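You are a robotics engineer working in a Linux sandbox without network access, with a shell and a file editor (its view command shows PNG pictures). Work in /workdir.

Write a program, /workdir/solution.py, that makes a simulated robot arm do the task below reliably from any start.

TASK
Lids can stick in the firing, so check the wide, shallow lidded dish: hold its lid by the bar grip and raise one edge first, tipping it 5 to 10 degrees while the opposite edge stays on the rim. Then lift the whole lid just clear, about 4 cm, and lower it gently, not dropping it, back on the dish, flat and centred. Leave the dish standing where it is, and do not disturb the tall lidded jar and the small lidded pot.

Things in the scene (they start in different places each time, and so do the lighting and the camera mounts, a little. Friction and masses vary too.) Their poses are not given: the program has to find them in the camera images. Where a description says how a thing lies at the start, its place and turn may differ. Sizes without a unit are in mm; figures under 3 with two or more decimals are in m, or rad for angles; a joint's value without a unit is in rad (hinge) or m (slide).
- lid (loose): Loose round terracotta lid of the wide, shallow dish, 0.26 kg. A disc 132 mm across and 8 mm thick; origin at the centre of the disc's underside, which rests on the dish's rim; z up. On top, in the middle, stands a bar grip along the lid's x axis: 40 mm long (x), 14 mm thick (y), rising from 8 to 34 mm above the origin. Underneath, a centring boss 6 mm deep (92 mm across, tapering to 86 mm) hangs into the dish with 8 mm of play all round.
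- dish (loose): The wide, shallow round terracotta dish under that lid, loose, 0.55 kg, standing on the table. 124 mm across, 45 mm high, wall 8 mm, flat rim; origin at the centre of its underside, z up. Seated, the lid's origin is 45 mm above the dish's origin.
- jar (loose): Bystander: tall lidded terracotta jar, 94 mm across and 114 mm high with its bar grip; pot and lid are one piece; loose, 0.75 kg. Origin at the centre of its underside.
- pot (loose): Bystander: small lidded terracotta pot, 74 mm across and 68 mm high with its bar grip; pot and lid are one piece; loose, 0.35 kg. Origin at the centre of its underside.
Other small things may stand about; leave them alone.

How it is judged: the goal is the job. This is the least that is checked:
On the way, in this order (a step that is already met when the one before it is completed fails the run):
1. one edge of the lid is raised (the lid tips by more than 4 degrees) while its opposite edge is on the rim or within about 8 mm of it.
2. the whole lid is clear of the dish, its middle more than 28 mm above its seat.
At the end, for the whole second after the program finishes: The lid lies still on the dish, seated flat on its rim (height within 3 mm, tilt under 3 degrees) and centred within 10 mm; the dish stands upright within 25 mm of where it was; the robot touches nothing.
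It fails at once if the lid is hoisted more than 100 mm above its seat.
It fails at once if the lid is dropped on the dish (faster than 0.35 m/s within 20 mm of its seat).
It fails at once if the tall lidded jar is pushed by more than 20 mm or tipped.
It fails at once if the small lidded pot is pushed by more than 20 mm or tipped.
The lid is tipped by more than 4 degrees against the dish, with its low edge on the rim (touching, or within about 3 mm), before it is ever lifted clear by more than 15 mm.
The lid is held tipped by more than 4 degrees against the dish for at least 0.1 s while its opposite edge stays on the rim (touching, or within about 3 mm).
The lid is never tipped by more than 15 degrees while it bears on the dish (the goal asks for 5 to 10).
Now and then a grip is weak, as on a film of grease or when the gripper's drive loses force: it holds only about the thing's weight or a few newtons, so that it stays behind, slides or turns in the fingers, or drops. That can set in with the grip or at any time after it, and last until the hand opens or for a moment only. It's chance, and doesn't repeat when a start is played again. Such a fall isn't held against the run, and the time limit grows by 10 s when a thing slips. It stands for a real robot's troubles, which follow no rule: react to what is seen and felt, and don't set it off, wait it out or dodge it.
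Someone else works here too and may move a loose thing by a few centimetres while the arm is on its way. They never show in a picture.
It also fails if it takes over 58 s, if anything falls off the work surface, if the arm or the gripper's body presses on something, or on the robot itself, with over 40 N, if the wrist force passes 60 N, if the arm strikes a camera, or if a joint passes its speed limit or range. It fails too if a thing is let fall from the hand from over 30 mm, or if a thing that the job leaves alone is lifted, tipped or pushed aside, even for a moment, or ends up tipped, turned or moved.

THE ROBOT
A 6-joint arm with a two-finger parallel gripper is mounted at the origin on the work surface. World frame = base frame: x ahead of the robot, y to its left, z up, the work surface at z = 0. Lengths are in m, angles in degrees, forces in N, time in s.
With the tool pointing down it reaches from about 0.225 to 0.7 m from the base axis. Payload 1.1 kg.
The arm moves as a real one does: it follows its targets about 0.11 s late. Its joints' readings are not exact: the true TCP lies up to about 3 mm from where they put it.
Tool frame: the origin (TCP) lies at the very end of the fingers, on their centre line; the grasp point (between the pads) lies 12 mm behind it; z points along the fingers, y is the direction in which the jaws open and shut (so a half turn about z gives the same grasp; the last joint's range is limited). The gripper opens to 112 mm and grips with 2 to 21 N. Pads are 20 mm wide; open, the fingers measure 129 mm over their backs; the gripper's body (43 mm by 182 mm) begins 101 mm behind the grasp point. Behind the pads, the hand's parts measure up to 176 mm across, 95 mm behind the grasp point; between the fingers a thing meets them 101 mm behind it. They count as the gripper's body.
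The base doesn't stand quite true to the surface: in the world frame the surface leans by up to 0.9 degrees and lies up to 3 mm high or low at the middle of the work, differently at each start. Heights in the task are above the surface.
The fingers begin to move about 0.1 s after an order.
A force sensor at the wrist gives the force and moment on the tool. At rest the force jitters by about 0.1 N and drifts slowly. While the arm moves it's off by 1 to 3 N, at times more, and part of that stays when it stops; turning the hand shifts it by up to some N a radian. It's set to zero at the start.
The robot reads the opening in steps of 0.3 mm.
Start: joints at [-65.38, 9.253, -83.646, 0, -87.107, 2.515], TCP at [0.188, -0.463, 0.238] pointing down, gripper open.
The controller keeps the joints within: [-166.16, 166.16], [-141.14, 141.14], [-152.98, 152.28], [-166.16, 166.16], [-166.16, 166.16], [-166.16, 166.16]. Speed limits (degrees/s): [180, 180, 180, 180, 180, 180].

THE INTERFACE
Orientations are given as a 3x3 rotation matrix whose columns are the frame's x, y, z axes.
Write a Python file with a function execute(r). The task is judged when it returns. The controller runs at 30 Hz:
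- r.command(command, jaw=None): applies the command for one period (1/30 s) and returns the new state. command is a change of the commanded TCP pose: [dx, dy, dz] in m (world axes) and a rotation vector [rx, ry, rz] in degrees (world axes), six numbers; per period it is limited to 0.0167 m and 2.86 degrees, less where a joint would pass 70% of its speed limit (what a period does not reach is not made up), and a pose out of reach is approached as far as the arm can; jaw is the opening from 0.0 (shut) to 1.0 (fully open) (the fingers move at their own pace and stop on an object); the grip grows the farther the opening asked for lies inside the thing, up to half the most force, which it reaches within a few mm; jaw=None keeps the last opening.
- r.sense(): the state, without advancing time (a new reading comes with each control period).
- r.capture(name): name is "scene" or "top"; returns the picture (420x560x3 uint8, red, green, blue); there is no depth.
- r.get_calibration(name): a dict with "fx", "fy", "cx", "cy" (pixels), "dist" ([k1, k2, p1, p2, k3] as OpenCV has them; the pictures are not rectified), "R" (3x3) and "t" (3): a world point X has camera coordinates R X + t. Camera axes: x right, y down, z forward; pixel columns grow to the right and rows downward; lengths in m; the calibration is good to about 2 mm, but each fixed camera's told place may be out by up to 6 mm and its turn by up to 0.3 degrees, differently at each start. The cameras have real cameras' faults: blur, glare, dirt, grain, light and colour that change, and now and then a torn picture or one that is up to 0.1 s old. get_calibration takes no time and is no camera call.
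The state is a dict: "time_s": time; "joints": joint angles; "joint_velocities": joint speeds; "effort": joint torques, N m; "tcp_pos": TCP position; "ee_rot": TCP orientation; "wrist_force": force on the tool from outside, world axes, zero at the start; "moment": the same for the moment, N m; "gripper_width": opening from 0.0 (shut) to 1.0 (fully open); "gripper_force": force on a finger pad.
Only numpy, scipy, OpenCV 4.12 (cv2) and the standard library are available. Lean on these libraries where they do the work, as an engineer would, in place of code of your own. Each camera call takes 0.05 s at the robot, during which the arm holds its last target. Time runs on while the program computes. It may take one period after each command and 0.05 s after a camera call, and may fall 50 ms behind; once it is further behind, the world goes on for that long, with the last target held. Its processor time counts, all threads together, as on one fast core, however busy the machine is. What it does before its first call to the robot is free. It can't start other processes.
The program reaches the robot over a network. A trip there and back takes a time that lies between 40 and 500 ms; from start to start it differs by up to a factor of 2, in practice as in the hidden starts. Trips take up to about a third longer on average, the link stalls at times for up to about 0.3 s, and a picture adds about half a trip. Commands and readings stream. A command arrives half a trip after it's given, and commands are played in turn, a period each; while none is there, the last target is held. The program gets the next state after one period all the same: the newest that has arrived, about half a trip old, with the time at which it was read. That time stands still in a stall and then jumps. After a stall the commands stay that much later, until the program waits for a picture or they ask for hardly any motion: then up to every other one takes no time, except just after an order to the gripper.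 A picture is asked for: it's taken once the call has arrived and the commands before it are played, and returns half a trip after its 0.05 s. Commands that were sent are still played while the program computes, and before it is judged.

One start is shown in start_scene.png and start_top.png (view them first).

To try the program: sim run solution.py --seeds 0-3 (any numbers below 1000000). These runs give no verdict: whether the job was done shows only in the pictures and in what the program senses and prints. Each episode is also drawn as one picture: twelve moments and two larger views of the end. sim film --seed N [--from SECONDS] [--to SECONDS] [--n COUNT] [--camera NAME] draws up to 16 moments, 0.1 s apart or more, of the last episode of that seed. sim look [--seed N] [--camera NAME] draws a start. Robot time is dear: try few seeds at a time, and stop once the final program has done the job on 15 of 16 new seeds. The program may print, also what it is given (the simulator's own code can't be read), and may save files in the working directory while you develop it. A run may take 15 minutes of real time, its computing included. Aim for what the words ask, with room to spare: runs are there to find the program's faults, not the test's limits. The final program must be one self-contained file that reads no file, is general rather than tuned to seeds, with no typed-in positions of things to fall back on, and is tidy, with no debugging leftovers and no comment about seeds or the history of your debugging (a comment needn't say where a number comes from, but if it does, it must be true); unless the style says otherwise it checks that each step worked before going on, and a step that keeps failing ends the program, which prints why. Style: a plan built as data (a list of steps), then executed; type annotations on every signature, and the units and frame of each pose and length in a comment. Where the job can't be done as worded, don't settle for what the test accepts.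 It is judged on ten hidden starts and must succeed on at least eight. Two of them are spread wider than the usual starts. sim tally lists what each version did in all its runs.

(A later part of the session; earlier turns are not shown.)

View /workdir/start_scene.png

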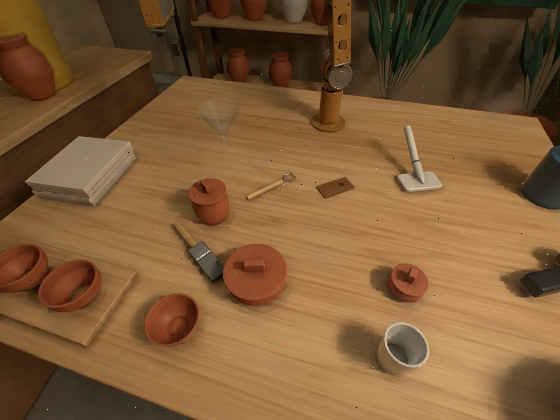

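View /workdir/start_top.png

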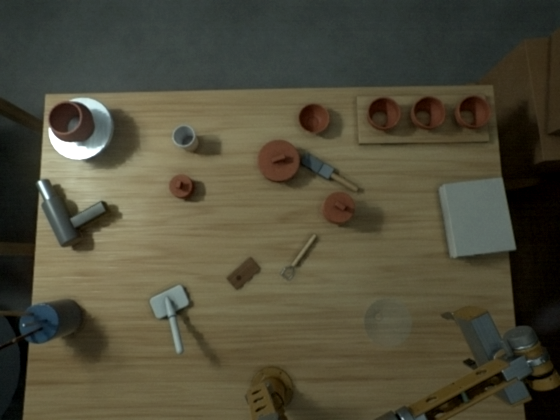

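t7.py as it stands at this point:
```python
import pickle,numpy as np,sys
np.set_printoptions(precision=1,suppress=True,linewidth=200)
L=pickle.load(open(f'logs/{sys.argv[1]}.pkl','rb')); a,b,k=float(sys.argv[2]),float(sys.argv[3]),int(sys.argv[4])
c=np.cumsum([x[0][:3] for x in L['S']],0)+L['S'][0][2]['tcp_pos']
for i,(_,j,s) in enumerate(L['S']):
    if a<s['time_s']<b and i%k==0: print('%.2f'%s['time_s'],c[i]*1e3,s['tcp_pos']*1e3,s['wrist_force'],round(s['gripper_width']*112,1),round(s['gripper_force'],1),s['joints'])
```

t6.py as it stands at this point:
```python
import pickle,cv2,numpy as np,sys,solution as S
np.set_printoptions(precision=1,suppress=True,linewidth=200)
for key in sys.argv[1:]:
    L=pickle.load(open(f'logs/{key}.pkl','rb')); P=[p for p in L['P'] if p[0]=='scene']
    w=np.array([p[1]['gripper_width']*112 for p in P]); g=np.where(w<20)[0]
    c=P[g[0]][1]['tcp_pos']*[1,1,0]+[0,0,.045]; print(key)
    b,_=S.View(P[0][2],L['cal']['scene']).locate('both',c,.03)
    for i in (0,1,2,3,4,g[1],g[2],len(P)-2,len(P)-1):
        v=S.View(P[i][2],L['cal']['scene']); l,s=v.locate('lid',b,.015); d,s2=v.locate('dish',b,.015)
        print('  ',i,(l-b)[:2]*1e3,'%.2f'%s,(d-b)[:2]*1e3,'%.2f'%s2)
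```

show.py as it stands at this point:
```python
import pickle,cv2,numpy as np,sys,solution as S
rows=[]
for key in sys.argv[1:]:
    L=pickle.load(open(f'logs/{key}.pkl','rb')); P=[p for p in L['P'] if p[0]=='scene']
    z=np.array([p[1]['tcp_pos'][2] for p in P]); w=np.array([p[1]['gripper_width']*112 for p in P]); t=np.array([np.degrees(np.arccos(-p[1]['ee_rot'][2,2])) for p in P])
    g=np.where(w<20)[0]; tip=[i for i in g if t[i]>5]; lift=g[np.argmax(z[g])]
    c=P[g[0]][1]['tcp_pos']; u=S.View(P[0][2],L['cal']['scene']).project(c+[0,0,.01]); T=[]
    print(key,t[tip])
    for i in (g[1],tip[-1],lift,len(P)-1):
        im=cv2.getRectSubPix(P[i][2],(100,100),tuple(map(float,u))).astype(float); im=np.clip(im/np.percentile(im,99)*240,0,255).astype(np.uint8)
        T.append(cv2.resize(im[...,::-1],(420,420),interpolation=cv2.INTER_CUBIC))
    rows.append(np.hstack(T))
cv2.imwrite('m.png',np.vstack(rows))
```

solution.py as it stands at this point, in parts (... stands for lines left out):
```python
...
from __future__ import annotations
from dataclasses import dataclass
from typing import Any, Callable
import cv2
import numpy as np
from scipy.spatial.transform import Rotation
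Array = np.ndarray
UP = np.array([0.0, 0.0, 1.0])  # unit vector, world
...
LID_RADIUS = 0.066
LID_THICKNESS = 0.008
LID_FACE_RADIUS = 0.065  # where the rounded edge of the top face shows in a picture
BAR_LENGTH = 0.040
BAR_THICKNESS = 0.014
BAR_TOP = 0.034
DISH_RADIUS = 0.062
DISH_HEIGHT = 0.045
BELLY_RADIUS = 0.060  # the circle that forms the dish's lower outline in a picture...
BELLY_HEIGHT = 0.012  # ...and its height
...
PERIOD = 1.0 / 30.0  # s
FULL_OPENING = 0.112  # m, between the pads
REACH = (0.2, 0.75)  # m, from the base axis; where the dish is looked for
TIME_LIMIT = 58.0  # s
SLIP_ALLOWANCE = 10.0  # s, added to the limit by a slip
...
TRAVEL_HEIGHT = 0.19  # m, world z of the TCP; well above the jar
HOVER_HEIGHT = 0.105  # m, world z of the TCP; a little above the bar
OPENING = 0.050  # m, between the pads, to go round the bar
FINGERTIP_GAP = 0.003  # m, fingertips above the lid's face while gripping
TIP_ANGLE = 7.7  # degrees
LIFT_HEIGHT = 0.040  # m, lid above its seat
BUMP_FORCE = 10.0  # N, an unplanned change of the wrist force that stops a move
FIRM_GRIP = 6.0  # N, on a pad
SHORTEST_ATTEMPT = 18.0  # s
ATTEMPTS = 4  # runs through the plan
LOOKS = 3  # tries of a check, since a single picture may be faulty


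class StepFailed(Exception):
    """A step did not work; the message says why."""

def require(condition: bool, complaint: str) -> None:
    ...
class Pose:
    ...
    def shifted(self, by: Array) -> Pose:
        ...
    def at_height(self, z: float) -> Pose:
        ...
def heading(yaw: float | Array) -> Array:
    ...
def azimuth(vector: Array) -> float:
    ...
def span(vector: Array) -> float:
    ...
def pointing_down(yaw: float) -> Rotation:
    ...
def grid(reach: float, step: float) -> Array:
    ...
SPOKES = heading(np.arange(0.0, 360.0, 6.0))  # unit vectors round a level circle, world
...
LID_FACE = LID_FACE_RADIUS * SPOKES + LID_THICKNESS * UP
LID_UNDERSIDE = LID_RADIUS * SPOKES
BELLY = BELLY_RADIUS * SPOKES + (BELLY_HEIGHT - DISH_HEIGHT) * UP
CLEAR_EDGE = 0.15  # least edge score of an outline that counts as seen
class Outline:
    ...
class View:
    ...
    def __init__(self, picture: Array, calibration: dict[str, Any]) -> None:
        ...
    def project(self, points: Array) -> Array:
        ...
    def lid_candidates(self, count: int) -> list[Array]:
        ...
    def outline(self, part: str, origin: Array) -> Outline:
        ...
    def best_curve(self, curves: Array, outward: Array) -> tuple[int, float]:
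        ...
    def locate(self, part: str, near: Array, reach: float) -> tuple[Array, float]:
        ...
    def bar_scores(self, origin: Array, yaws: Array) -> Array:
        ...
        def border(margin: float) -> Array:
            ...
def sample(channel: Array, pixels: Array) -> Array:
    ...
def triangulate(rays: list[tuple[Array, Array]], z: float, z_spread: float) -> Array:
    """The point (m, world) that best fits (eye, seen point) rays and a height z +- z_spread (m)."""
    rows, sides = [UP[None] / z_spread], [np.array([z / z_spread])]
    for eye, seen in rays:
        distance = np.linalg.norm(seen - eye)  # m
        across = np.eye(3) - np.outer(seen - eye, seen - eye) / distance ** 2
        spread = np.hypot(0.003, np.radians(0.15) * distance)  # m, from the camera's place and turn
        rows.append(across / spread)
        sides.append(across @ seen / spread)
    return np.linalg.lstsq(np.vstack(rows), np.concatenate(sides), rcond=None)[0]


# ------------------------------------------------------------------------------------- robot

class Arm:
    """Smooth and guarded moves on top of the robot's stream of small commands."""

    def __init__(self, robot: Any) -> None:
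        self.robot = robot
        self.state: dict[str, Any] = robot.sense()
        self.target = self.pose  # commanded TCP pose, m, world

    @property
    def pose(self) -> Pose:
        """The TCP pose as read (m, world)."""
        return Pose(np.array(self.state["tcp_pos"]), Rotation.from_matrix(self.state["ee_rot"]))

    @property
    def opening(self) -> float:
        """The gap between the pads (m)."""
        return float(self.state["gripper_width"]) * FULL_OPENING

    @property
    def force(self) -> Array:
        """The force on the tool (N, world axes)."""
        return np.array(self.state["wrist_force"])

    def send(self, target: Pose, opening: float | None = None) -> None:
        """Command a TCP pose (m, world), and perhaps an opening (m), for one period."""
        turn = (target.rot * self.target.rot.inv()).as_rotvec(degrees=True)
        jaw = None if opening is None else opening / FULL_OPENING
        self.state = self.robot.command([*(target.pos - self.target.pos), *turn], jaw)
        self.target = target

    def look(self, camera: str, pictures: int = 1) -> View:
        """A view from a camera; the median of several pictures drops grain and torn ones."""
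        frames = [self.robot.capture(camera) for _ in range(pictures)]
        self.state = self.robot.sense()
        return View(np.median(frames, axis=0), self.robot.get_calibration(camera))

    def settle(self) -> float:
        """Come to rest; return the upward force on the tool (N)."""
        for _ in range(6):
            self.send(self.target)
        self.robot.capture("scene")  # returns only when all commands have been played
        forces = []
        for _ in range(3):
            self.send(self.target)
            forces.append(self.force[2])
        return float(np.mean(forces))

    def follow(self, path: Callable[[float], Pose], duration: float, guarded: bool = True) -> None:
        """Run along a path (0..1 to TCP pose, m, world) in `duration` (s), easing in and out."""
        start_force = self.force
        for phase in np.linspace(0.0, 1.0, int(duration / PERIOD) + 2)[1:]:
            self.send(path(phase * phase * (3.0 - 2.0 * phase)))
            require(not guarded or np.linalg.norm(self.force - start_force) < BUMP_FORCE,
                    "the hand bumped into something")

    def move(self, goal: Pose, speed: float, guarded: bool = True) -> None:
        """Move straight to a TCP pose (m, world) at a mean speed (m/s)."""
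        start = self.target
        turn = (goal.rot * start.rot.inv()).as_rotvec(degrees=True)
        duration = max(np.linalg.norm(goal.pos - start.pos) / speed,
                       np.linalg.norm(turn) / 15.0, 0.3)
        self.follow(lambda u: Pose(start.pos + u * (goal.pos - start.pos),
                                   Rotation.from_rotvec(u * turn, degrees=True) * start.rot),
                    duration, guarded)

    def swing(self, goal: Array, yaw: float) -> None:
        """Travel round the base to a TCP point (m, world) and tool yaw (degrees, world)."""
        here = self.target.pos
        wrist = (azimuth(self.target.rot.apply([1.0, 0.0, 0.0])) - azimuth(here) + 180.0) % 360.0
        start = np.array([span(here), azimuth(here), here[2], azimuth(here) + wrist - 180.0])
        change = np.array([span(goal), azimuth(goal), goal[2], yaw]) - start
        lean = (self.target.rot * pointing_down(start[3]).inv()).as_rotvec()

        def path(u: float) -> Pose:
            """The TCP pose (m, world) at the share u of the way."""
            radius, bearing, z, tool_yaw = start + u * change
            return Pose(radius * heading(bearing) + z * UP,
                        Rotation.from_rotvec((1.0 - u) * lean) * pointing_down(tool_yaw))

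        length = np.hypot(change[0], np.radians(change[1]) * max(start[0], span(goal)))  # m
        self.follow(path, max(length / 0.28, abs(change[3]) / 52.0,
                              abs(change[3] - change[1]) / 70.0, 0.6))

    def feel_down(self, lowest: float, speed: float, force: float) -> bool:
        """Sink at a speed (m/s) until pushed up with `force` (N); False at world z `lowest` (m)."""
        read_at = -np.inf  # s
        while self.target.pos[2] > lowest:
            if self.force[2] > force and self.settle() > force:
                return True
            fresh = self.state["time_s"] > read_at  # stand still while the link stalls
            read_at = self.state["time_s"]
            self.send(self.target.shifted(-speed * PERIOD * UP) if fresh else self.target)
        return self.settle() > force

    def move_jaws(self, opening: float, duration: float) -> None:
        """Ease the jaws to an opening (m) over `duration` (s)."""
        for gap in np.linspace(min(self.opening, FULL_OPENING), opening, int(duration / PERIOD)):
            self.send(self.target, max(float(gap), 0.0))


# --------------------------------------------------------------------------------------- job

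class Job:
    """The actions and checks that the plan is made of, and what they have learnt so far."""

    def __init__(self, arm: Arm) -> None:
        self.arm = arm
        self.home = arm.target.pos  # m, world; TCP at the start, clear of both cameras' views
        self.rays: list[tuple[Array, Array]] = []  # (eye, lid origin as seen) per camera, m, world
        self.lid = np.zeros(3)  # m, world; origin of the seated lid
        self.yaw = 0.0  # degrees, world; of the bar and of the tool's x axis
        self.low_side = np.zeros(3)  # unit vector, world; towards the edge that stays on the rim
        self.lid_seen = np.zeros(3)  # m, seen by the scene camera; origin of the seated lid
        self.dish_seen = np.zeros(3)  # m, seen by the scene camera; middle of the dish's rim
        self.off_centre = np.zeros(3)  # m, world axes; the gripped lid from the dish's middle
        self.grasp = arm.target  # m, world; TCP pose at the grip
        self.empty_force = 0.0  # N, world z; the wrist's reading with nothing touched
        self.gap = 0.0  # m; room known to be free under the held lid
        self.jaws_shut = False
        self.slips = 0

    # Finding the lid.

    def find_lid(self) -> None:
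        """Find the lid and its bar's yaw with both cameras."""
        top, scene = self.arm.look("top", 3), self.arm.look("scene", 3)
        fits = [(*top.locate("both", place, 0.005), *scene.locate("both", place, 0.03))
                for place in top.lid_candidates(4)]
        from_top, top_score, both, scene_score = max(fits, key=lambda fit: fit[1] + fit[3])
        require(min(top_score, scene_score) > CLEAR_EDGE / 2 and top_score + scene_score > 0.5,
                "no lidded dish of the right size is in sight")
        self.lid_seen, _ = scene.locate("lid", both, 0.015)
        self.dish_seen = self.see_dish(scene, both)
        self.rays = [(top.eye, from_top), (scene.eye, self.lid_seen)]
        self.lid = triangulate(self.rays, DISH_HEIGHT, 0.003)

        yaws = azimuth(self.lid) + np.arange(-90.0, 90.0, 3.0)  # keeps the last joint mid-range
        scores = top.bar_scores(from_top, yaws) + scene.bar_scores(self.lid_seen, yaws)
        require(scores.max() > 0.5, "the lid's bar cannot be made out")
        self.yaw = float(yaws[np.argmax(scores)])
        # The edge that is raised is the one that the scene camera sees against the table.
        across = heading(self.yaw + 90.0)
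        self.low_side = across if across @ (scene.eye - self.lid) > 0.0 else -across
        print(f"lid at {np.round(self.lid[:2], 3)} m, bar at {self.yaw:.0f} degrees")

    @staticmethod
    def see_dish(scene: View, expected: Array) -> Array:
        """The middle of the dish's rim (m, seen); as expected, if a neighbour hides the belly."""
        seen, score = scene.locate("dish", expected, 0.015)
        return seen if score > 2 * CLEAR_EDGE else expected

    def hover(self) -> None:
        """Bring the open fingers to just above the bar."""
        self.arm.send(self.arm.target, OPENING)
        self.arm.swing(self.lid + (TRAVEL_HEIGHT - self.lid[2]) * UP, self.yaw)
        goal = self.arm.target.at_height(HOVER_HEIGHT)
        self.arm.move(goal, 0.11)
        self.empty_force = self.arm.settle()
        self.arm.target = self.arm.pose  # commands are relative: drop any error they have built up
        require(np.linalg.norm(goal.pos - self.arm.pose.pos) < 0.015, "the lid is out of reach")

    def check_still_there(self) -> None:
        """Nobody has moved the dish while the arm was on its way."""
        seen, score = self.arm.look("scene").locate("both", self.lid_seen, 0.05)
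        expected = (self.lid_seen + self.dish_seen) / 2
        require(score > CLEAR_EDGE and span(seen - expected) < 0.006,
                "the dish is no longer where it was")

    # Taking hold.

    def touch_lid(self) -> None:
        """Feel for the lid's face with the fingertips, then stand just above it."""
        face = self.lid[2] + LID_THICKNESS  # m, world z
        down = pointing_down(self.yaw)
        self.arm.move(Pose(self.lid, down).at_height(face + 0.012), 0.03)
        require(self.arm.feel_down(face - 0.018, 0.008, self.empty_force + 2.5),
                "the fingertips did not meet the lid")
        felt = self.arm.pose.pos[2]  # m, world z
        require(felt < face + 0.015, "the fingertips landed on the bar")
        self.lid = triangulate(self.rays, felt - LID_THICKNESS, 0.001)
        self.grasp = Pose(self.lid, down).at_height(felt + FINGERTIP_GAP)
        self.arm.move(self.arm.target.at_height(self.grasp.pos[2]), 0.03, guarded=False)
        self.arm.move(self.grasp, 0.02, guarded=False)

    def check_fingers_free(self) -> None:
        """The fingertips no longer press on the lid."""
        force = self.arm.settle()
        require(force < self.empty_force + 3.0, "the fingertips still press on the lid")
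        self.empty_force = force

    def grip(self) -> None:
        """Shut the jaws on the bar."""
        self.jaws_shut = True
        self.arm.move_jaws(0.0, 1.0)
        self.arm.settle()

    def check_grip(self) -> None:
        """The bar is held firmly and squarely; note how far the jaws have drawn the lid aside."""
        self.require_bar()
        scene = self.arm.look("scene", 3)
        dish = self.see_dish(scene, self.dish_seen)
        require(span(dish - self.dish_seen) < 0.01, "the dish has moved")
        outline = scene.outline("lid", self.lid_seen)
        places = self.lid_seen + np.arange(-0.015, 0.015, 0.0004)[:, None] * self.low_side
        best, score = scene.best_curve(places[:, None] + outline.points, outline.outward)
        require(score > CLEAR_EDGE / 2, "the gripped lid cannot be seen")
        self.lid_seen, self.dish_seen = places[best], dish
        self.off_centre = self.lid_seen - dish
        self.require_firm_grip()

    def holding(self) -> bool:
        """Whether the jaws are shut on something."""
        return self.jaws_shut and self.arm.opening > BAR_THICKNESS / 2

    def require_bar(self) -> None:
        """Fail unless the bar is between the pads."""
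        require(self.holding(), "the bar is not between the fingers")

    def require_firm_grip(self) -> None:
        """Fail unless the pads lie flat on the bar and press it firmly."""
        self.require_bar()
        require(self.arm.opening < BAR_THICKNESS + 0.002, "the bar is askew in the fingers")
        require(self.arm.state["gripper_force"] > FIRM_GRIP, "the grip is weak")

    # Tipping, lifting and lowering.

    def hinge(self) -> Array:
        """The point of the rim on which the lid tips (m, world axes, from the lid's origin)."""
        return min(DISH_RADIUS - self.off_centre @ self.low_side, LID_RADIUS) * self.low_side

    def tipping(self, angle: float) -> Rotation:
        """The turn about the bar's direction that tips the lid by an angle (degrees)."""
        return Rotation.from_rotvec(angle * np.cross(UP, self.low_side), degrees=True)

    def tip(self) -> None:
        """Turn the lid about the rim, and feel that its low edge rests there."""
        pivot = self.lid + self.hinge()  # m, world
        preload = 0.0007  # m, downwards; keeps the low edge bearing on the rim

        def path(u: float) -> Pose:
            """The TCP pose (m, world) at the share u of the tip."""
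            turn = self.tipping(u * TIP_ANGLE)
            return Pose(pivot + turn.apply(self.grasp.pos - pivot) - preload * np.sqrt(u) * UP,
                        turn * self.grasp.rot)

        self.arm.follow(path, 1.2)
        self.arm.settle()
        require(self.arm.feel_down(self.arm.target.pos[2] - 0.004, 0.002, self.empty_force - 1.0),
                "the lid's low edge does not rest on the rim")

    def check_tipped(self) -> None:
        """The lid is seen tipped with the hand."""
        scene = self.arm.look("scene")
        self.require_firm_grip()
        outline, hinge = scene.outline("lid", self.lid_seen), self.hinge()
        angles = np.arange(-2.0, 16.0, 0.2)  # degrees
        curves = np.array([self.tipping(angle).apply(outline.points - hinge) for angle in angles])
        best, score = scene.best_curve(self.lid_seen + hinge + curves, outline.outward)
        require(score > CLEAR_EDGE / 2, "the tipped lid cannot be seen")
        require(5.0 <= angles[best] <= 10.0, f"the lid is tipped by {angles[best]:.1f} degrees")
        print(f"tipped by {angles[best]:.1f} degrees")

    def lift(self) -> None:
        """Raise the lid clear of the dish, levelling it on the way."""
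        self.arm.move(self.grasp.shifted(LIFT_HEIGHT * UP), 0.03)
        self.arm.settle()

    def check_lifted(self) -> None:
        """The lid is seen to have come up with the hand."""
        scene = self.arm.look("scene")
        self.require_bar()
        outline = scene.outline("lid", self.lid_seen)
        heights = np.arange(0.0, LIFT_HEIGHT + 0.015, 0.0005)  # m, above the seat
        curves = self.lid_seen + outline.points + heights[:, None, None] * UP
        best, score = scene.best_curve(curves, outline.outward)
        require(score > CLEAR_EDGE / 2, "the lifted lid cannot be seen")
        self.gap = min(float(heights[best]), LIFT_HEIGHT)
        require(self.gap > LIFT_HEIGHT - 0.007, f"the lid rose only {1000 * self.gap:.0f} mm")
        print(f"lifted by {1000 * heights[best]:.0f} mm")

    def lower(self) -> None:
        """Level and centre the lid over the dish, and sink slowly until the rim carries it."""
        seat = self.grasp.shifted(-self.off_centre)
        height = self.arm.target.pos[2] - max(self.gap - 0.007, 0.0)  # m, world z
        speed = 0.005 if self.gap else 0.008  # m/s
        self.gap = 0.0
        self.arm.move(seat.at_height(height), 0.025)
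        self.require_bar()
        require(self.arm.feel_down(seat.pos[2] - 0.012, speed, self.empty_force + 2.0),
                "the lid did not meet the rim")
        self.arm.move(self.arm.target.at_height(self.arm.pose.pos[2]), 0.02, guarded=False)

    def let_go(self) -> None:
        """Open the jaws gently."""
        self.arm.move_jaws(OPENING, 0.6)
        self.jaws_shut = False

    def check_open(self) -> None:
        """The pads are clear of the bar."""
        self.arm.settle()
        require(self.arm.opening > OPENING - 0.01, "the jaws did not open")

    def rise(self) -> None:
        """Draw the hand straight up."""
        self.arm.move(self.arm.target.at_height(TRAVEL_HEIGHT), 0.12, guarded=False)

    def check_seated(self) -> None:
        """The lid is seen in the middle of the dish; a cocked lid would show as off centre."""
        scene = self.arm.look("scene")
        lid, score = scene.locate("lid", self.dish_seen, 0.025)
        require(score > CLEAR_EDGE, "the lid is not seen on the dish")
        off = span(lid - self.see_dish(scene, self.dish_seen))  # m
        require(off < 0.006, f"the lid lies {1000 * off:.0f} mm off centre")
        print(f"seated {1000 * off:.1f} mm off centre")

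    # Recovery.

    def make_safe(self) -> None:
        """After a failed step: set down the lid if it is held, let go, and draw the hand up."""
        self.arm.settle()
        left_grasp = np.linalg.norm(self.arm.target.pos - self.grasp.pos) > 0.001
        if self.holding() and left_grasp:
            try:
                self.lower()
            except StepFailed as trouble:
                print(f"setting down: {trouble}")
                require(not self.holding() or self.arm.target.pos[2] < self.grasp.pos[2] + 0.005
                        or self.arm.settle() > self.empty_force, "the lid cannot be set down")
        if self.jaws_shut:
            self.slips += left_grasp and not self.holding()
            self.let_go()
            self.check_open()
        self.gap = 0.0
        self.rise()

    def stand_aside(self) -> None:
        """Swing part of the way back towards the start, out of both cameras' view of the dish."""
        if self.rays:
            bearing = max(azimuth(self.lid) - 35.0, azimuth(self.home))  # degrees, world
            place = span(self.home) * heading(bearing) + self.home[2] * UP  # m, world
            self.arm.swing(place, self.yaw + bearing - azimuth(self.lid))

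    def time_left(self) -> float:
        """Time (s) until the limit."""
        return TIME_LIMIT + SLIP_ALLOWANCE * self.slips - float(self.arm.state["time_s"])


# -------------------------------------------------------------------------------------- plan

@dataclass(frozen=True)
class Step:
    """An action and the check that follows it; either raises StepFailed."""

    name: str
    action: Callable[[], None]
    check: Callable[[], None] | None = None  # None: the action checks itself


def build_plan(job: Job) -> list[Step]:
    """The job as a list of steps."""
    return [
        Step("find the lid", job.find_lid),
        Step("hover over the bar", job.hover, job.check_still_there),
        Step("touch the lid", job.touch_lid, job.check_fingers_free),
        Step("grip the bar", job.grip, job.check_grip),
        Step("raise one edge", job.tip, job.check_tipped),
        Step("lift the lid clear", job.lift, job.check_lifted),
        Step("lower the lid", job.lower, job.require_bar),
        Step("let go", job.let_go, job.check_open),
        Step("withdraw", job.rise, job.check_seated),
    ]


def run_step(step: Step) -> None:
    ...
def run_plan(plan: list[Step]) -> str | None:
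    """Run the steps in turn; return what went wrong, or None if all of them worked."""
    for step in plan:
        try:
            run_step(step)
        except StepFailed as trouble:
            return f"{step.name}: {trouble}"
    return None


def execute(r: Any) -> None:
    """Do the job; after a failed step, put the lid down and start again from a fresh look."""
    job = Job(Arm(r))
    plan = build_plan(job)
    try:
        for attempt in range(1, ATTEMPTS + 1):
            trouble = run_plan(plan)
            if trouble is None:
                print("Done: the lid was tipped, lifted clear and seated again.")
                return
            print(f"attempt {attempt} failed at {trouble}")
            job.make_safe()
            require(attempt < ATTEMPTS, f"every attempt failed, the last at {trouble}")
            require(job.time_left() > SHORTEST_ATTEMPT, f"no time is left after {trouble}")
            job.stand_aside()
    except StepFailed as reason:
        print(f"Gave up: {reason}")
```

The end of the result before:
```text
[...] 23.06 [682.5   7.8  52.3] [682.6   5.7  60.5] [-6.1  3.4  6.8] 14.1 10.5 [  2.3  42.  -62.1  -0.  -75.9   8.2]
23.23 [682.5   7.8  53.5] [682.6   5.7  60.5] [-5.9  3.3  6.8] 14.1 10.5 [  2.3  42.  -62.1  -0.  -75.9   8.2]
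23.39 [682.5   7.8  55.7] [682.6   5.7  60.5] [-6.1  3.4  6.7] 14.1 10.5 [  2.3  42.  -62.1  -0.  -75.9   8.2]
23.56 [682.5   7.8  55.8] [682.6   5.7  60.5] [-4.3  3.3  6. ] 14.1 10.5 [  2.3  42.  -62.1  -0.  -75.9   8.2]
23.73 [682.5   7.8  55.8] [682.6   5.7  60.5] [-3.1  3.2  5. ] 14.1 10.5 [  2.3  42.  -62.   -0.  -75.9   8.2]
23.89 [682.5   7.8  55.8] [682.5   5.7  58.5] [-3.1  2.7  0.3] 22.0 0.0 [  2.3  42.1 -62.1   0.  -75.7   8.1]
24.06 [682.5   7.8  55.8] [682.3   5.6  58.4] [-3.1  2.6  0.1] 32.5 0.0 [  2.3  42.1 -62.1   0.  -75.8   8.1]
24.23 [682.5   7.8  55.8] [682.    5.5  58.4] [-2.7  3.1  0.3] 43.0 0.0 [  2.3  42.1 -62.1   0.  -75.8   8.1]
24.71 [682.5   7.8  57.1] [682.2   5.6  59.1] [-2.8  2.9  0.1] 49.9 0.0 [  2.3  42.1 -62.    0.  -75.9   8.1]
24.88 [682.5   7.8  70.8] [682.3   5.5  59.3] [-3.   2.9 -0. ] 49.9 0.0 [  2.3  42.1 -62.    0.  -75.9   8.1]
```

```bash
cd /workdir; cat > ed.py <<'E'
s=open('solution.py').read()
def R(a,b):
    global s
    assert s.count(a)==1,a
    s=s.replace(a,b)
R('''SHORTEST_ATTEMPT = 18.0  # s
''','''ATTEMPT_TIME = 24.0  # s, for one run through the plan
''')
R('''        """Run along a path (0..1 to TCP pose, m, world) in `duration` (s), easing in and out."""
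''','''        """Run along a path (0..1 to TCP pose, m, world) in `duration` (s), easing in and out.

        A guarded move fails as soon as the hand bumps into something or loses what it holds.
        """
''')
R('''            require(not guarded or np.linalg.norm(self.force - start_force) < BUMP_FORCE,
                    "the hand bumped into something")
''','''            if guarded and np.linalg.norm(self.force - start_force) > BUMP_FORCE:
                self.move(self.pose, 0.1, guarded=False)
                raise StepFailed("the hand bumped into something")
            require(not (guarded and self.shut_on_nothing), "the lid slipped out of the fingers")
''')
R('''    @property
    def force(self)''','''    @property
    def shut_on_nothing(self) -> bool:
        """Whether the jaws are too far shut to have the bar between them."""
        return self.opening < BAR_THICKNESS / 2

    @property
    def force(self)''')
R('''                return True
            fresh''','''                return True
            require(not self.shut_on_nothing, "the lid slipped out of the fingers")
            fresh''')
R('''        """Shut the jaws on the bar."""
        self.jaws_shut = True
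        self.arm.move_jaws(0.0, 1.0)
        self.arm.settle()
''','''        """Shut the jaws on the bar, afresh if they are shut already."""
        if self.jaws_shut:
            self.let_go()
            self.check_open()
        self.jaws_shut = True
        self.arm.move_jaws(0.0, 1.0)
        self.arm.settle()
        # The arm is soft, so the jaws draw the hand to the bar as well as the bar to the hand.
        drawn = (self.arm.pose.pos - self.grasp.pos) * [1.0, 1.0, 0.0]  # m, world axes
        self.grasp, self.lid = self.grasp.shifted(drawn), self.lid + drawn
        self.arm.move(self.grasp, 0.02, guarded=False)
''')
R('''        self.require_bar()
        scene = self.arm.look("scene", 3)
''','''        self.require_firm_grip(0.0025)
        scene = self.arm.look("scene", 3)
''')
R('''        self.off_centre = self.lid_seen - dish
        self.require_firm_grip()
''','''        self.off_centre = self.lid_seen - dish
''')
R("self.jaws_shut and self.arm.opening > BAR_THICKNESS / 2","self.jaws_shut and not self.arm.shut_on_nothing")
R('''    def require_firm_grip(self) -> None:
        """Fail unless the pads lie flat on the bar and press it firmly."""''','''    def require_firm_grip(self, slack: float) -> None:
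        """Fail unless the pads press the bar firmly and lie flat on it, to within `slack` (m)."""''')
R("BAR_THICKNESS + 0.002, ","BAR_THICKNESS + slack, ")
R('''        """The lid is seen tipped with the hand."""
        scene = self.arm.look("scene")
        self.require_firm_grip()
''','''        """The lid has turned with the hand: finely by the flat pads, coarsely by the camera."""
        scene = self.arm.look("scene")
        self.require_firm_grip(0.0008)
''')
R('''        require(5.0 <= angles[best] <= 10.0, f"the lid is tipped by {angles[best]:.1f} degrees")
        print(f"tipped by {angles[best]:.1f} degrees")
''','''        report = f"the lid is seen tipped by {angles[best]:.1f} degrees"
        require(abs(angles[best] - TIP_ANGLE) < 3.5, report)
        print(report)
''')
R('''        require(self.gap > LIFT_HEIGHT - 0.007, f"the lid rose only {1000 * self.gap:.0f} mm")
        print(f"lifted by {1000 * heights[best]:.0f} mm")
''','''        report = f"the lid is seen lifted by {1000 * heights[best]:.0f} mm"
        require(self.gap > LIFT_HEIGHT - 0.007, report)
        print(report)
''')
R('''        self.arm.move(seat.at_height(height), 0.025)
        self.require_bar()
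''','''        self.arm.move(seat.at_height(height), 0.02)
''')
R('''        self.arm.move(self.arm.target.at_height(self.arm.pose.pos[2]), 0.02, guarded=False)
''','''        unloaded = self.arm.target.at_height(self.arm.pose.pos[2] + 0.0005)
        self.arm.move(unloaded, 0.02, guarded=False)
''')
R('''        self.arm.move(self.arm.target.at_height(TRAVEL_HEIGHT), 0.12, guarded=False)
''','''        height = max(TRAVEL_HEIGHT, self.arm.target.pos[2])  # m, world z
        self.arm.move(self.arm.target.at_height(height), 0.12, guarded=False)
''')
R('''        require(off < 0.006, f"the lid lies {1000 * off:.0f} mm off centre")
        print(f"seated {1000 * off:.1f} mm off centre")
''','''        report = f"the lid is seen {1000 * off:.1f} mm off centre"
        require(off < 0.006, report)
        print(report)
''')
a=s.index("        left_grasp = "); b=s.index("        self.gap = 0.0\n        self.rise()")
s=s[:a]+'''        if self.jaws_shut and np.linalg.norm(self.arm.target.pos - self.grasp.pos) > 1e-6:
            self.slips += 1
            try:
                self.require_bar()
                self.lower()
            except StepFailed:
                if self.holding():  # never let go of a lid that may be in the air
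                    raise
        if self.jaws_shut:
            self.let_go()
            self.check_open()
'''+s[b:]
R('''    check: Callable[[], None] | None = None  # None: the action checks itself
''','''    check: Callable[[], None] | None = None  # None: the action checks itself
    tries: int = 1  # on the spot, before the whole plan is started again
''')
R('job.grip, job.check_grip)','job.grip, job.check_grip, tries=2)')
R('''        try:
            run_step(step)
        except StepFailed as trouble:
            return f"{step.name}: {trouble}"
''','''        for tries_left in reversed(range(step.tries)):
            try:
                run_step(step)
                break
            except StepFailed as trouble:
                if not tries_left:
                    return f"'{step.name}': {trouble}"
                print(f"trying '{step.name}' again: {trouble}")
''')
R("> SHORTEST_ATTEMPT,","> ATTEMPT_TIME,")
open('solution.py','w').write(s)
E
python3 ed.py; sed -i '/_M=np/d; /startswith(.lift.)/,+2d' dbg.py; cat solution.py dbg.py logwrap.py > dev.py; sim run dev.py --seeds 23,30,31,32,33,34
```

```text
seed 23: ran (28.77 s, 0.22 s of it while the program computed)
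  peaks (forces smoothed over 0.04 s; joint_speed as a share of its limit): {'wrist_N': 9.43, 'joint_speed': 0.19}
  printed:
    lid at [0.68  0.003] m, bar at -6 degrees
       [find the l] t=1.8 dz=0.0 Fz=0.1 w=112.1 g=0.0 
       [hover over] t=6.6 dz=-124.3 Fz=0.1 w=49.9 g=0.0 
       [touch the ] t=11.7 dz=-0.4 Fz=0.0 w=49.9 g=0.0 lidz 49.6
       [grip the b] t=14.6 dz=-0.1 Fz=-0.5 w=14.1 g=10.5 offc [-1.7 -2.6] shift -1.0
    the lid is seen tipped by 7.6 degrees
       [raise one ] t=17.8 dz=7.6 Fz=0.4 w=14.1 g=10.5 
    the lid is seen lifted by 39 mm
       [lift the l] t=19.9 dz=39.9 Fz=-2.4 w=14.1 g=10.5 
       [lower the ] t=24.8 dz=-0.2 Fz=6.6 w=14.1 g=10.5 
       [let go    ] t=26.0 dz=-1.0 Fz=-0.0 w=49.9 g=0.0 
    the lid is seen 0.8 mm off centre
       [withdraw  ] t=27.4 dz=130.1 Fz=-0.3 w=49.9 g=0.0 
    Done: the lid was tipped, lifted clear and seated again.
    log 21251
seed 30: ran (27.96 s, 0.18 s of it while the program computed)
  peaks (forces smoothed over 0.04 s; joint_speed as a share of its limit): {'wrist_N': 8.03, 'joint_speed': 0.21}
  printed:
    lid at [ 0.567 -0.212] m, bar at 9 degrees
       [find the l] t=1.9 dz=0.0 Fz=0.1 w=112.1 g=0.0 
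       [hover over] t=5.6 dz=-133.3 Fz=-0.1 w=49.9 g=0.0 
       [touch the ] t=10.4 dz=-1.0 Fz=-0.1 w=49.9 g=0.0 lidz 46.8
       [grip the b] t=13.4 dz=0.1 Fz=-1.9 w=14.1 g=10.4 offc [-0.5 -0.2] shift 0.6
    the lid is seen tipped by 6.6 degrees
       [raise one ] t=16.9 dz=7.2 Fz=0.8 w=14.1 g=10.5 
    the lid is seen lifted by 39 mm
       [lift the l] t=19.1 dz=39.8 Fz=-2.4 w=14.1 g=10.5 
       [lower the ] t=23.9 dz=-0.2 Fz=6.8 w=14.1 g=10.6 
       [let go    ] t=25.1 dz=-1.0 Fz=-0.0 w=49.9 g=0.0 
    the lid is seen 0.0 mm off centre
       [withdraw  ] t=26.6 dz=131.9 Fz=-0.0 w=49.9 g=0.0 
    Done: the lid was tipped, lifted clear and seated again.
    log 16638
seed 31: ran (24.81 s, 0.19 s of it while the program computed)
  peaks (forces smoothed over 0.04 s; joint_speed as a share of its limit): {'wrist_N': 7.02, 'joint_speed': 0.39}
  printed:
    lid at [ 0.578 -0.389] m, bar at -112 degrees
       [find the l] t=1.2 dz=0.0 Fz=0.0 w=112.1 g=0.0 
       [hover over] t=4.6 dz=-129.7 Fz=0.1 w=49.9 g=0.0 
       [touch the ] t=9.5 dz=-2.4 Fz=0.1 w=49.9 g=0.0 lidz 46.6
       [grip the b] t=12.0 dz=-0.2 Fz=-1.7 w=14.1 g=10.4 offc [ 3.2 -3. ] shift 2.6
    the lid is seen tipped by 8.0 degrees
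       [raise one ] t=14.5 dz=7.1 Fz=0.6 w=14.1 g=10.5 
    the lid is seen lifted by 40 mm
       [lift the l] t=16.4 dz=39.5 Fz=-3.2 w=14.1 g=10.4 
       [lower the ] t=21.0 dz=-0.3 Fz=5.7 w=14.1 g=10.4 
       [let go    ] t=22.1 dz=-1.5 Fz=0.0 w=49.9 g=0.0 
    the lid is seen 0.9 mm off centre
       [withdraw  ] t=23.5 dz=133.5 Fz=-0.3 w=49.9 g=0.0 
    Done: the lid was tipped, lifted clear and seated again.
    log 16859
seed 32: ran (26.18 s, 0.13 s of it while the program computed)
  peaks (forces smoothed over 0.04 s; joint_speed as a share of its limit): {'wrist_N': 9.09, 'joint_speed': 0.28}
  printed:
    lid at [ 0.6   -0.084] m, bar at -44 degrees
       [find the l] t=1.4 dz=-0.0 Fz=0.0 w=112.1 g=0.0 
       [hover over] t=5.5 dz=-127.5 Fz=0.1 w=49.9 g=0.0 
       [touch the ] t=10.3 dz=-1.3 Fz=0.0 w=49.9 g=0.0 lidz 48.4
       [grip the b] t=13.0 dz=0.1 Fz=-0.9 w=14.1 g=10.5 offc [-2.  -2.4] shift -0.6
    the lid is seen tipped by 7.6 degrees
       [raise one ] t=15.5 dz=8.1 Fz=-1.0 w=14.1 g=10.5 
    the lid is seen lifted by 38 mm
       [lift the l] t=17.4 dz=39.8 Fz=-3.3 w=14.1 g=10.5 
       [lower the ] t=22.3 dz=-3.0 Fz=4.3 w=14.1 g=10.7 
       [let go    ] t=23.4 dz=-2.7 Fz=7.6 w=49.9 g=3.8 
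    the lid is seen 5.5 mm off centre
       [withdraw  ] t=24.8 dz=130.0 Fz=0.2 w=49.9 g=0.0 
    Done: the lid was tipped, lifted clear and seated again.
    log 18693
seed 33: ran (26.68 s, 0.21 s of it while the program computed)
  peaks (forces smoothed over 0.04 s; joint_speed as a share of its limit): {'wrist_N': 9.95, 'joint_speed': 0.24}
  printed:
    lid at [ 0.444 -0.145] m, bar at 42 degrees
       [find the l] t=1.5 dz=0.0 Fz=-0.5 w=112.1 g=0.0 
       [hover over] t=5.5 dz=-127.4 Fz=-0.2 w=49.9 g=0.0 
       [touch the ] t=10.4 dz=-0.4 Fz=0.1 w=49.9 g=0.0 lidz 46.6
       [grip the b] t=13.1 dz=-0.0 Fz=-1.9 w=14.1 g=10.5 offc [-1.9 -0.5] shift 0.2
    the lid is seen tipped by 6.4 degrees
       [raise one ] t=16.1 dz=7.3 Fz=1.4 w=14.1 g=10.5 
    the lid is seen lifted by 39 mm
       [lift the l] t=18.1 dz=39.6 Fz=-2.5 w=14.1 g=10.5 
       [lower the ] t=22.7 dz=-0.3 Fz=7.3 w=14.1 g=10.5 
       [let go    ] t=23.9 dz=-0.8 Fz=0.4 w=49.9 g=0.0 
    the lid is seen 1.1 mm off centre
       [withdraw  ] t=25.3 dz=131.9 Fz=-0.0 w=49.9 g=0.0 
    Done: the lid was tipped, lifted clear and seated again.
    log 21830
seed 34: ran (26.18 s, 0.15 s of it while the program computed)
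  peaks (forces smoothed over 0.04 s; joint_speed as a share of its limit): {'wrist_N': 8.89, 'joint_speed': 0.24}
  printed:
    lid at [0.459 0.038] m, bar at 83 degrees
       [find the l] t=1.3 dz=0.0 Fz=-0.0 w=112.1 g=0.0 
       [hover over] t=6.0 dz=-129.9 Fz=0.1 w=49.9 g=0.0 
       [touch the ] t=10.9 dz=-0.4 Fz=0.1 w=49.9 g=0.0 lidz 43.8
       [grip the b] t=13.5 dz=0.1 Fz=-1.6 w=14.1 g=10.4 offc [3.  0.7] shift 0.6
    the lid is seen tipped by 7.2 degrees
       [raise one ] t=16.1 dz=7.1 Fz=-0.2 w=14.1 g=10.5 
    the lid is seen lifted by 41 mm
       [lift the l] t=18.0 dz=39.7 Fz=-2.6 w=14.1 g=10.5 
       [lower the ] t=22.3 dz=-0.3 Fz=5.9 w=14.1 g=10.5 
       [let go    ] t=23.5 dz=-0.7 Fz=-0.0 w=49.9 g=0.0 
    the lid is seen 0.6 mm off centre
       [withdraw  ] t=24.8 dz=134.5 Fz=-0.0 w=49.9 g=0.0 
    Done: the lid was tipped, lifted clear and seated again.
    log 20206
seed 23 drawn, picture: /workdir/pics/film_37_23.png
seed 30 drawn, picture: /workdir/pics/film_37_30.png
seed 31 drawn, picture: /workdir/pics/film_37_31.png
seed 32 drawn, picture: /workdir/pics/film_37_32.png
seed 33 drawn, picture: /workdir/pics/film_37_33.png
seed 34 drawn, picture: /workdir/pics/film_37_34.png
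6 run
```

```bash
cd /workdir; python3 t7.py 18693 17 24.5 3; python3 t6.py 18693; python3 show.py 18693 16859 21830
```

View /workdir/m.png

```text
17.20 [602.1 -80.5  96.2] [600.6 -82.   99.1] [ 0.5 -0.3 -3.3] 14.1 10.5 [ -5.7  28.7 -77.1   0.  -74.2  38.2]
17.55 [602.1 -80.5  95.9] [600.7 -81.2  99.1] [ 0.4 -0.5 -3.2] 14.1 10.5 [ -5.6  28.7 -77.1   0.  -74.2  38.2]
17.65 [602.1 -80.4  94.9] [600.7 -81.1  99.1] [ 0.4 -0.5 -3.3] 14.1 10.5 [ -5.6  28.7 -77.1   0.  -74.2  38.2]
17.75 [602.2 -80.3  93.3] [600.9 -81.2  99.1] [ 0.2 -0.7 -3.2] 14.1 10.5 [ -5.6  28.7 -77.1   0.  -74.2  38.2]
17.85 [602.4 -80.1  91.3] [601.2 -81.2  98.9] [ 0.3 -0.3 -3.4] 14.1 10.5 [ -5.6  28.7 -77.1   0.  -74.1  38.2]
17.95 [602.5 -80.   88.9] [601.3 -81.2  98.2] [ 0.3 -0.2 -3.5] 14.1 10.5 [ -5.6  28.7 -77.2   0.  -74.   38.2]
18.05 [602.7 -79.7  86.3] [601.5 -81.2  97.3] [ 0.1 -0.3 -3.2] 14.1 10.5 [ -5.6  28.7 -77.3   0.  -73.8  38.2]
18.16 [602.9 -79.5  83.4] [601.7 -81.3  94.8] [ 0.7 -0.1 -2.9] 14.1 10.5 [ -5.6  28.8 -77.5   0.  -73.5  38.3]
18.25 [603.1 -79.3  80.5] [601.5 -81.2  91.7] [ 0.4  0.1 -3.1] 14.1 10.5 [ -5.6  29.  -77.7   0.  -73.2  38.3]
18.35 [603.2 -79.1  77.6] [601.5 -81.2  88.3] [ 0.2 -0.7 -3.4] 14.1 10.5 [ -5.6  29.2 -77.8   0.  -72.9  38.3]
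18.45 [603.4 -78.9  74.7] [601.6 -81.2  84.9] [ 0.7 -0.1 -3.2] 14.1 10.5 [ -5.6  29.4 -78.    0.  -72.6  38.4]
18.55 [603.6 -78.6  72. ] [601.7 -81.3  81.8] [ 0.6 -0.6 -3.4] 14.1 10.5 [ -5.6  29.6 -78.2   0.  -72.2  38.4]
18.65 [603.8 -78.5  69.7] [601.9 -81.3  78.8] [ 0.9  0.2 -3.4] 14.1 10.5 [ -5.6  29.8 -78.3   0.  -71.9  38.4]
18.76 [603.9 -78.3  67.6] [602.  -81.3  75.8] [ 0.7 -0.5 -2.8] 14.1 10.5 [ -5.6  29.9 -78.5   0.  -71.6  38.4]
18.85 [604.  -78.2  66.1] [602.2 -81.3  73.5] [ 0.6 -0.3 -2.9] 14.1 10.5 [ -5.6  30.1 -78.6   0.  -71.3  38.4]
18.96 [604.  -78.1  65.1] [602.3 -81.1  71.2] [ 0.7 -0.  -3.7] 14.1 10.5 [ -5.6  30.2 -78.8   0.  -71.1  38.5]
19.05 [604.1 -78.1  64.7] [602.4 -80.9  69.6] [ 0.4  0.  -3.7] 14.1 10.5 [ -5.6  30.3 -78.8   0.  -70.9  38.5]
19.16 [604.1 -78.1  64.2] [602.5 -80.5  68.3] [ 0.5 -0.3 -3.4] 14.1 10.5 [ -5.5  30.4 -78.9   0.  -70.8  38.5]
19.25 [604.1 -78.1  63.7] [602.6 -80.3  67.8] [ 0.6  0.  -3.1] 14.1 10.5 [ -5.5  30.4 -78.9   0.  -70.7  38.5]
19.35 [604.1 -78.1  63.2] [602.7 -80.1  67.5] [ 0.5 -0.1 -3. ] 14.1 10.5 [ -5.5  30.4 -79.    0.  -70.7  38.5]
19.46 [604.1 -78.1  62.7] [602.7 -80.   66.9] [ 0.6  0.1 -3.1] 14.1 10.5 [ -5.5  30.4 -79.    0.  -70.6  38.5]
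19.55 [604.1 -78.1  62.2] [602.7 -80.   66.5] [ 0.6 -0.1 -3.3] 14.1 10.5 [ -5.5  30.5 -79.    0.  -70.5  38.5]
19.65 [604.1 -78.1  61.7] [602.7 -80.   65.9] [ 0.4 -0.4 -3.2] 14.1 10.5 [ -5.5  30.5 -79.1   0.  -70.5  38.5]
19.75 [604.1 -78.1  61.2] [602.7 -80.   65.4] [ 0.2 -0.4 -3.3] 14.1 10.5 [ -5.5  30.5 -79.1   0.  -70.4  38.5]
19.85 [604.1 -78.1  60.7] [602.6 -80.   64.9] [ 0.1 -0.4 -3.3] 14.1 10.5 [ -5.5  30.5 -79.1   0.  -70.4  38.5]
19.95 [604.1 -78.1  60.2] [602.7 -80.   64.4] [ 0.5 -0.  -3. ] 14.1 10.5 [ -5.5  30.6 -79.2   0.  -70.3  38.5]
20.05 [604.1 -78.1  59.7] [602.6 -80.   63.9] [ 0.3 -0.2 -3.1] 14.1 10.5 [ -5.5  30.6 -79.2   0.  -70.3  38.5]
20.15 [604.1 -78.1  59.2] [602.7 -80.   63.4] [ 0.4  0.2 -3. ] 14.1 10.5 [ -5.5  30.6 -79.2   0.  -70.2  38.5]
20.25 [604.1 -78.1  58.7] [602.6 -80.   62.9] [ 0. -0. -3.] 14.1 10.5 [ -5.5  30.6 -79.3   0.  -70.1  38.5]
20.35 [604.1 -78.1  58.2] [602.7 -80.   62.4] [ 0.3 -0.2 -2.8] 14.1 10.5 [ -5.5  30.7 -79.3   0.  -70.1  38.5]
20.45 [604.1 -78.1  57.7] [602.6 -80.   61.9] [ 0.1 -0.3 -2.9] 14.1 10.5 [ -5.5  30.7 -79.3   0.  -70.   38.5]
20.55 [604.1 -78.1  57.2] [602.6 -80.   61.4] [ 0.2 -0.3 -2.9] 14.1 10.5 [ -5.5  30.7 -79.3   0.  -70.   38.5]
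20.65 [604.1 -78.1  56.7] [602.6 -80.   60.9] [ 0.5 -0.2 -3. ] 14.1 10.5 [ -5.5  30.7 -79.4   0.  -69.9  38.5]
20.75 [604.1 -78.1  56.2] [602.6 -80.   60.4] [ 0.  -0.1 -3. ] 14.1 10.5 [ -5.5  30.8 -79.4   0.  -69.9  38.5]
20.85 [604.1 -78.1  55.7] [602.7 -80.   59.9] [ 0.3 -0.3 -3. ] 14.1 10.5 [ -5.5  30.8 -79.4   0.  -69.8  38.5]
20.95 [604.1 -78.1  55.2] [602.8 -80.1  59.8] [ 0.2 -0.5 -2.4] 14.1 10.5 [ -5.5  30.8 -79.4   0.  -69.8  38.4]
21.05 [604.1 -78.1  54.7] [602.7 -80.1  59.7] [ 0.1 -0.3 -1.5] 14.1 10.5 [ -5.5  30.8 -79.4   0.  -69.8  38.4]
21.15 [604.1 -78.1  54.2] [602.7 -80.1  59.7] [-0.2 -0.3 -0.8] 14.1 10.5 [ -5.5  30.8 -79.5   0.  -69.8  38.4]
21.25 [604.1 -78.1  53.7] [602.7 -80.2  59.5] [-0.2  0.   0.2] 14.1 10.5 [ -5.5  30.8 -79.5   0.  -69.7  38.5]
21.35 [604.1 -78.1  53.2] [602.7 -80.2  59.5] [-0.8  0.1  2. ] 14.1 10.5 [ -5.5  30.8 -79.5  -0.  -69.7  38.5]
21.45 [604.1 -78.1  53.1] [602.7 -80.2  59.5] [-1.9  0.1  4.1] 14.1 10.5 [ -5.5  30.8 -79.5  -0.  -69.7  38.5]
21.56 [604.1 -78.1  53.1] [603.3 -80.7  58.8] [-1.1  0.1  4.4] 14.1 10.5 [ -5.5  30.8 -79.5  -0.  -69.5  38.5]
21.91 [604.1 -78.1  53.1] [603.9 -81.3  57.1] [ 0.2 -0.4  4.4] 14.1 10.5 [ -5.6  31.  -79.6  -0.  -69.3  38.5]
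22.01 [604.1 -78.1  53.2] [603.9 -81.3  56.6] [ 0.1 -0.2  4.3] 14.1 10.5 [ -5.6  31.  -79.6  -0.  -69.2  38.5]
22.11 [604.1 -78.1  53.7] [603.9 -81.3  56.4] [ 0.2 -0.3  4.4] 14.1 10.5 [ -5.6  31.  -79.6  -0.  -69.1  38.5]
22.21 [604.1 -78.1  54.2] [603.9 -81.3  56.3] [ 0.2 -0.3  4.5] 14.1 10.7 [ -5.6  31.  -79.7  -0.  -69.1  38.5]
22.31 [604.1 -78.1  54.3] [603.9 -81.3  56.3] [ 0.1 -0.7  4.5] 14.1 10.7 [ -5.6  31.  -79.7  -0.  -69.1  38.5]
22.41 [604.1 -78.1  54.3] [603.9 -81.3  56.3] [ 0.3 -1.2  4.1] 14.1 10.7 [ -5.6  31.  -79.7  -0.  -69.1  38.5]
22.51 [604.1 -78.1  54.3] [603.9 -81.2  56.3] [ 1.7 -1.3  3.2] 14.1 10.8 [ -5.6  31.  -79.6  -0.  -69.2  38.5]
22.62 [604.1 -78.1  54.3] [602.8 -81.8  56.3] [ 1.1 -1.1  3.6] 16.6 1.8 [ -5.5  31.  -79.7  -0.2 -69.3  38.9]
22.71 [604.1 -78.1  54.3] [601.1 -82.2  56.4] [ 0.1 -3.4  4.1] 22.0 2.0 [ -5.6  31.  -79.7  -0.3 -69.6  38.8]
22.81 [604.1 -78.1  54.3] [599.6 -81.9  56.5] [-1.2 -3.2  5.4] 28.2 2.7 [ -5.6  31.  -79.7  -0.2 -69.9  38.7]
22.91 [604.1 -78.1  54.3] [598.9 -81.9  56.5] [-2.8 -3.8  7.1] 34.5 3.4 [ -5.6  31.  -79.7  -0.2 -70.   38.7]
23.01 [604.1 -78.1  54.3] [598.9 -81.7  56.6] [-2.1 -2.8  6.9] 40.9 3.4 [ -5.6  31.  -79.6  -0.2 -70.1  38.7]
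23.36 [604.1 -78.1  54.3] [598.7 -81.9  56.7] [-3.1 -3.5  7.7] 49.9 3.8 [ -5.6  31.  -79.6  -0.2 -70.1  38.7]
23.47 [604.1 -78.1  54.7] [598.7 -81.9  56.6] [-3.1 -3.7  7.7] 49.9 3.8 [ -5.6  31.  -79.7  -0.2 -70.1  38.7]
23.57 [604.1 -78.1  59.4] [598.7 -81.9  56.6] [-3.1 -3.5  7.6] 49.9 3.8 [ -5.6  31.  -79.6  -0.2 -70.1  38.7]
23.66 [604.1 -78.1  68.9] [598.7 -81.9  56.7] [-2.7 -3.6  6.8] 49.9 3.4 [ -5.6  31.  -79.7  -0.2 -70.1  38.7]
23.76 [604.1 -78.1  82. ] [598.9 -80.7  56.7] [ 0.1 -1.7  0.4] 49.9 0.4 [ -5.6  31.  -79.7  -0.1 -70.1  38.7]
23.87 [604.1 -78.1  97.7] [598.  -75.3  62. ] [ 0.2 -0.  -0.5] 49.9 0.0 [ -5.2  30.7 -79.3   0.3 -71.   38.2]
23.96 [604.1 -78.1 114.8] [599.4 -74.7  74.8] [ 0.5 -0.7 -0.6] 49.9 0.0 [ -5.1  30.1 -78.4   0.2 -72.3  38.3]
24.06 [604.1 -78.1 132.3] [602.2 -77.1  91.9] [ 0.2 -0.1 -0.1] 49.9 0.0 [ -5.3  29.3 -77.2   0.1 -73.7  38.3]
24.16 [604.1 -78.1 149. ] [602.5 -78.6 109.2] [ 1.2 -1.  -0.1] 49.9 0.0 [ -5.4  28.6 -75.9   0.1 -75.7  38.3]
24.26 [604.1 -78.1 164. ] [602.6 -78.8 126.7] [ 0.3 -0.1 -0.5] 49.9 0.0 [ -5.4  28.  -74.4   0.1 -77.7  38.3]
24.36 [604.1 -78.1 176. ] [602.8 -78.5 143.9] [ 0.7  0.7 -0.4] 49.9 0.0 [ -5.4  27.4 -72.9   0.1 -79.8  38.3]
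24.46 [604.1 -78.1 184. ] [602.9 -78.3 159.7] [0.8 1.2 0.2] 49.9 0.0 [ -5.4  27.  -71.4   0.1 -81.7  38.3]
18693
   0 [-0.8 -0.8] 0.47 [0.8 0.8] 0.53
   1 [-0.8 -1.2] 0.46 [0.8 0.8] 0.53
   2 [-0.8 -1.2] 0.47 [0.8 0.8] 0.53
   3 [-0.8 -0.8] 0.43 [0.8 0.8] 0.53
   4 [-1.2 -0.8] 0.43 [0.8 0.8] 0.53
   8 [-2.5 -1.3] 0.30 [0.8 0.8] 0.53
   9 [-2.5 -1.3] 0.30 [0.8 0.8] 0.53
   17 [ 7.5 13.3] 0.33 [6.2 6.7] 0.50
   18 [ 6.7 12.5] 0.46 [6.2 6.7] 0.50
18693 [7.62946923 7.68438011 7.69490328]
16859 [7.65683363 7.68393131 7.68700543]
21830 [7.67462326 7.68436699 7.70022731]
```

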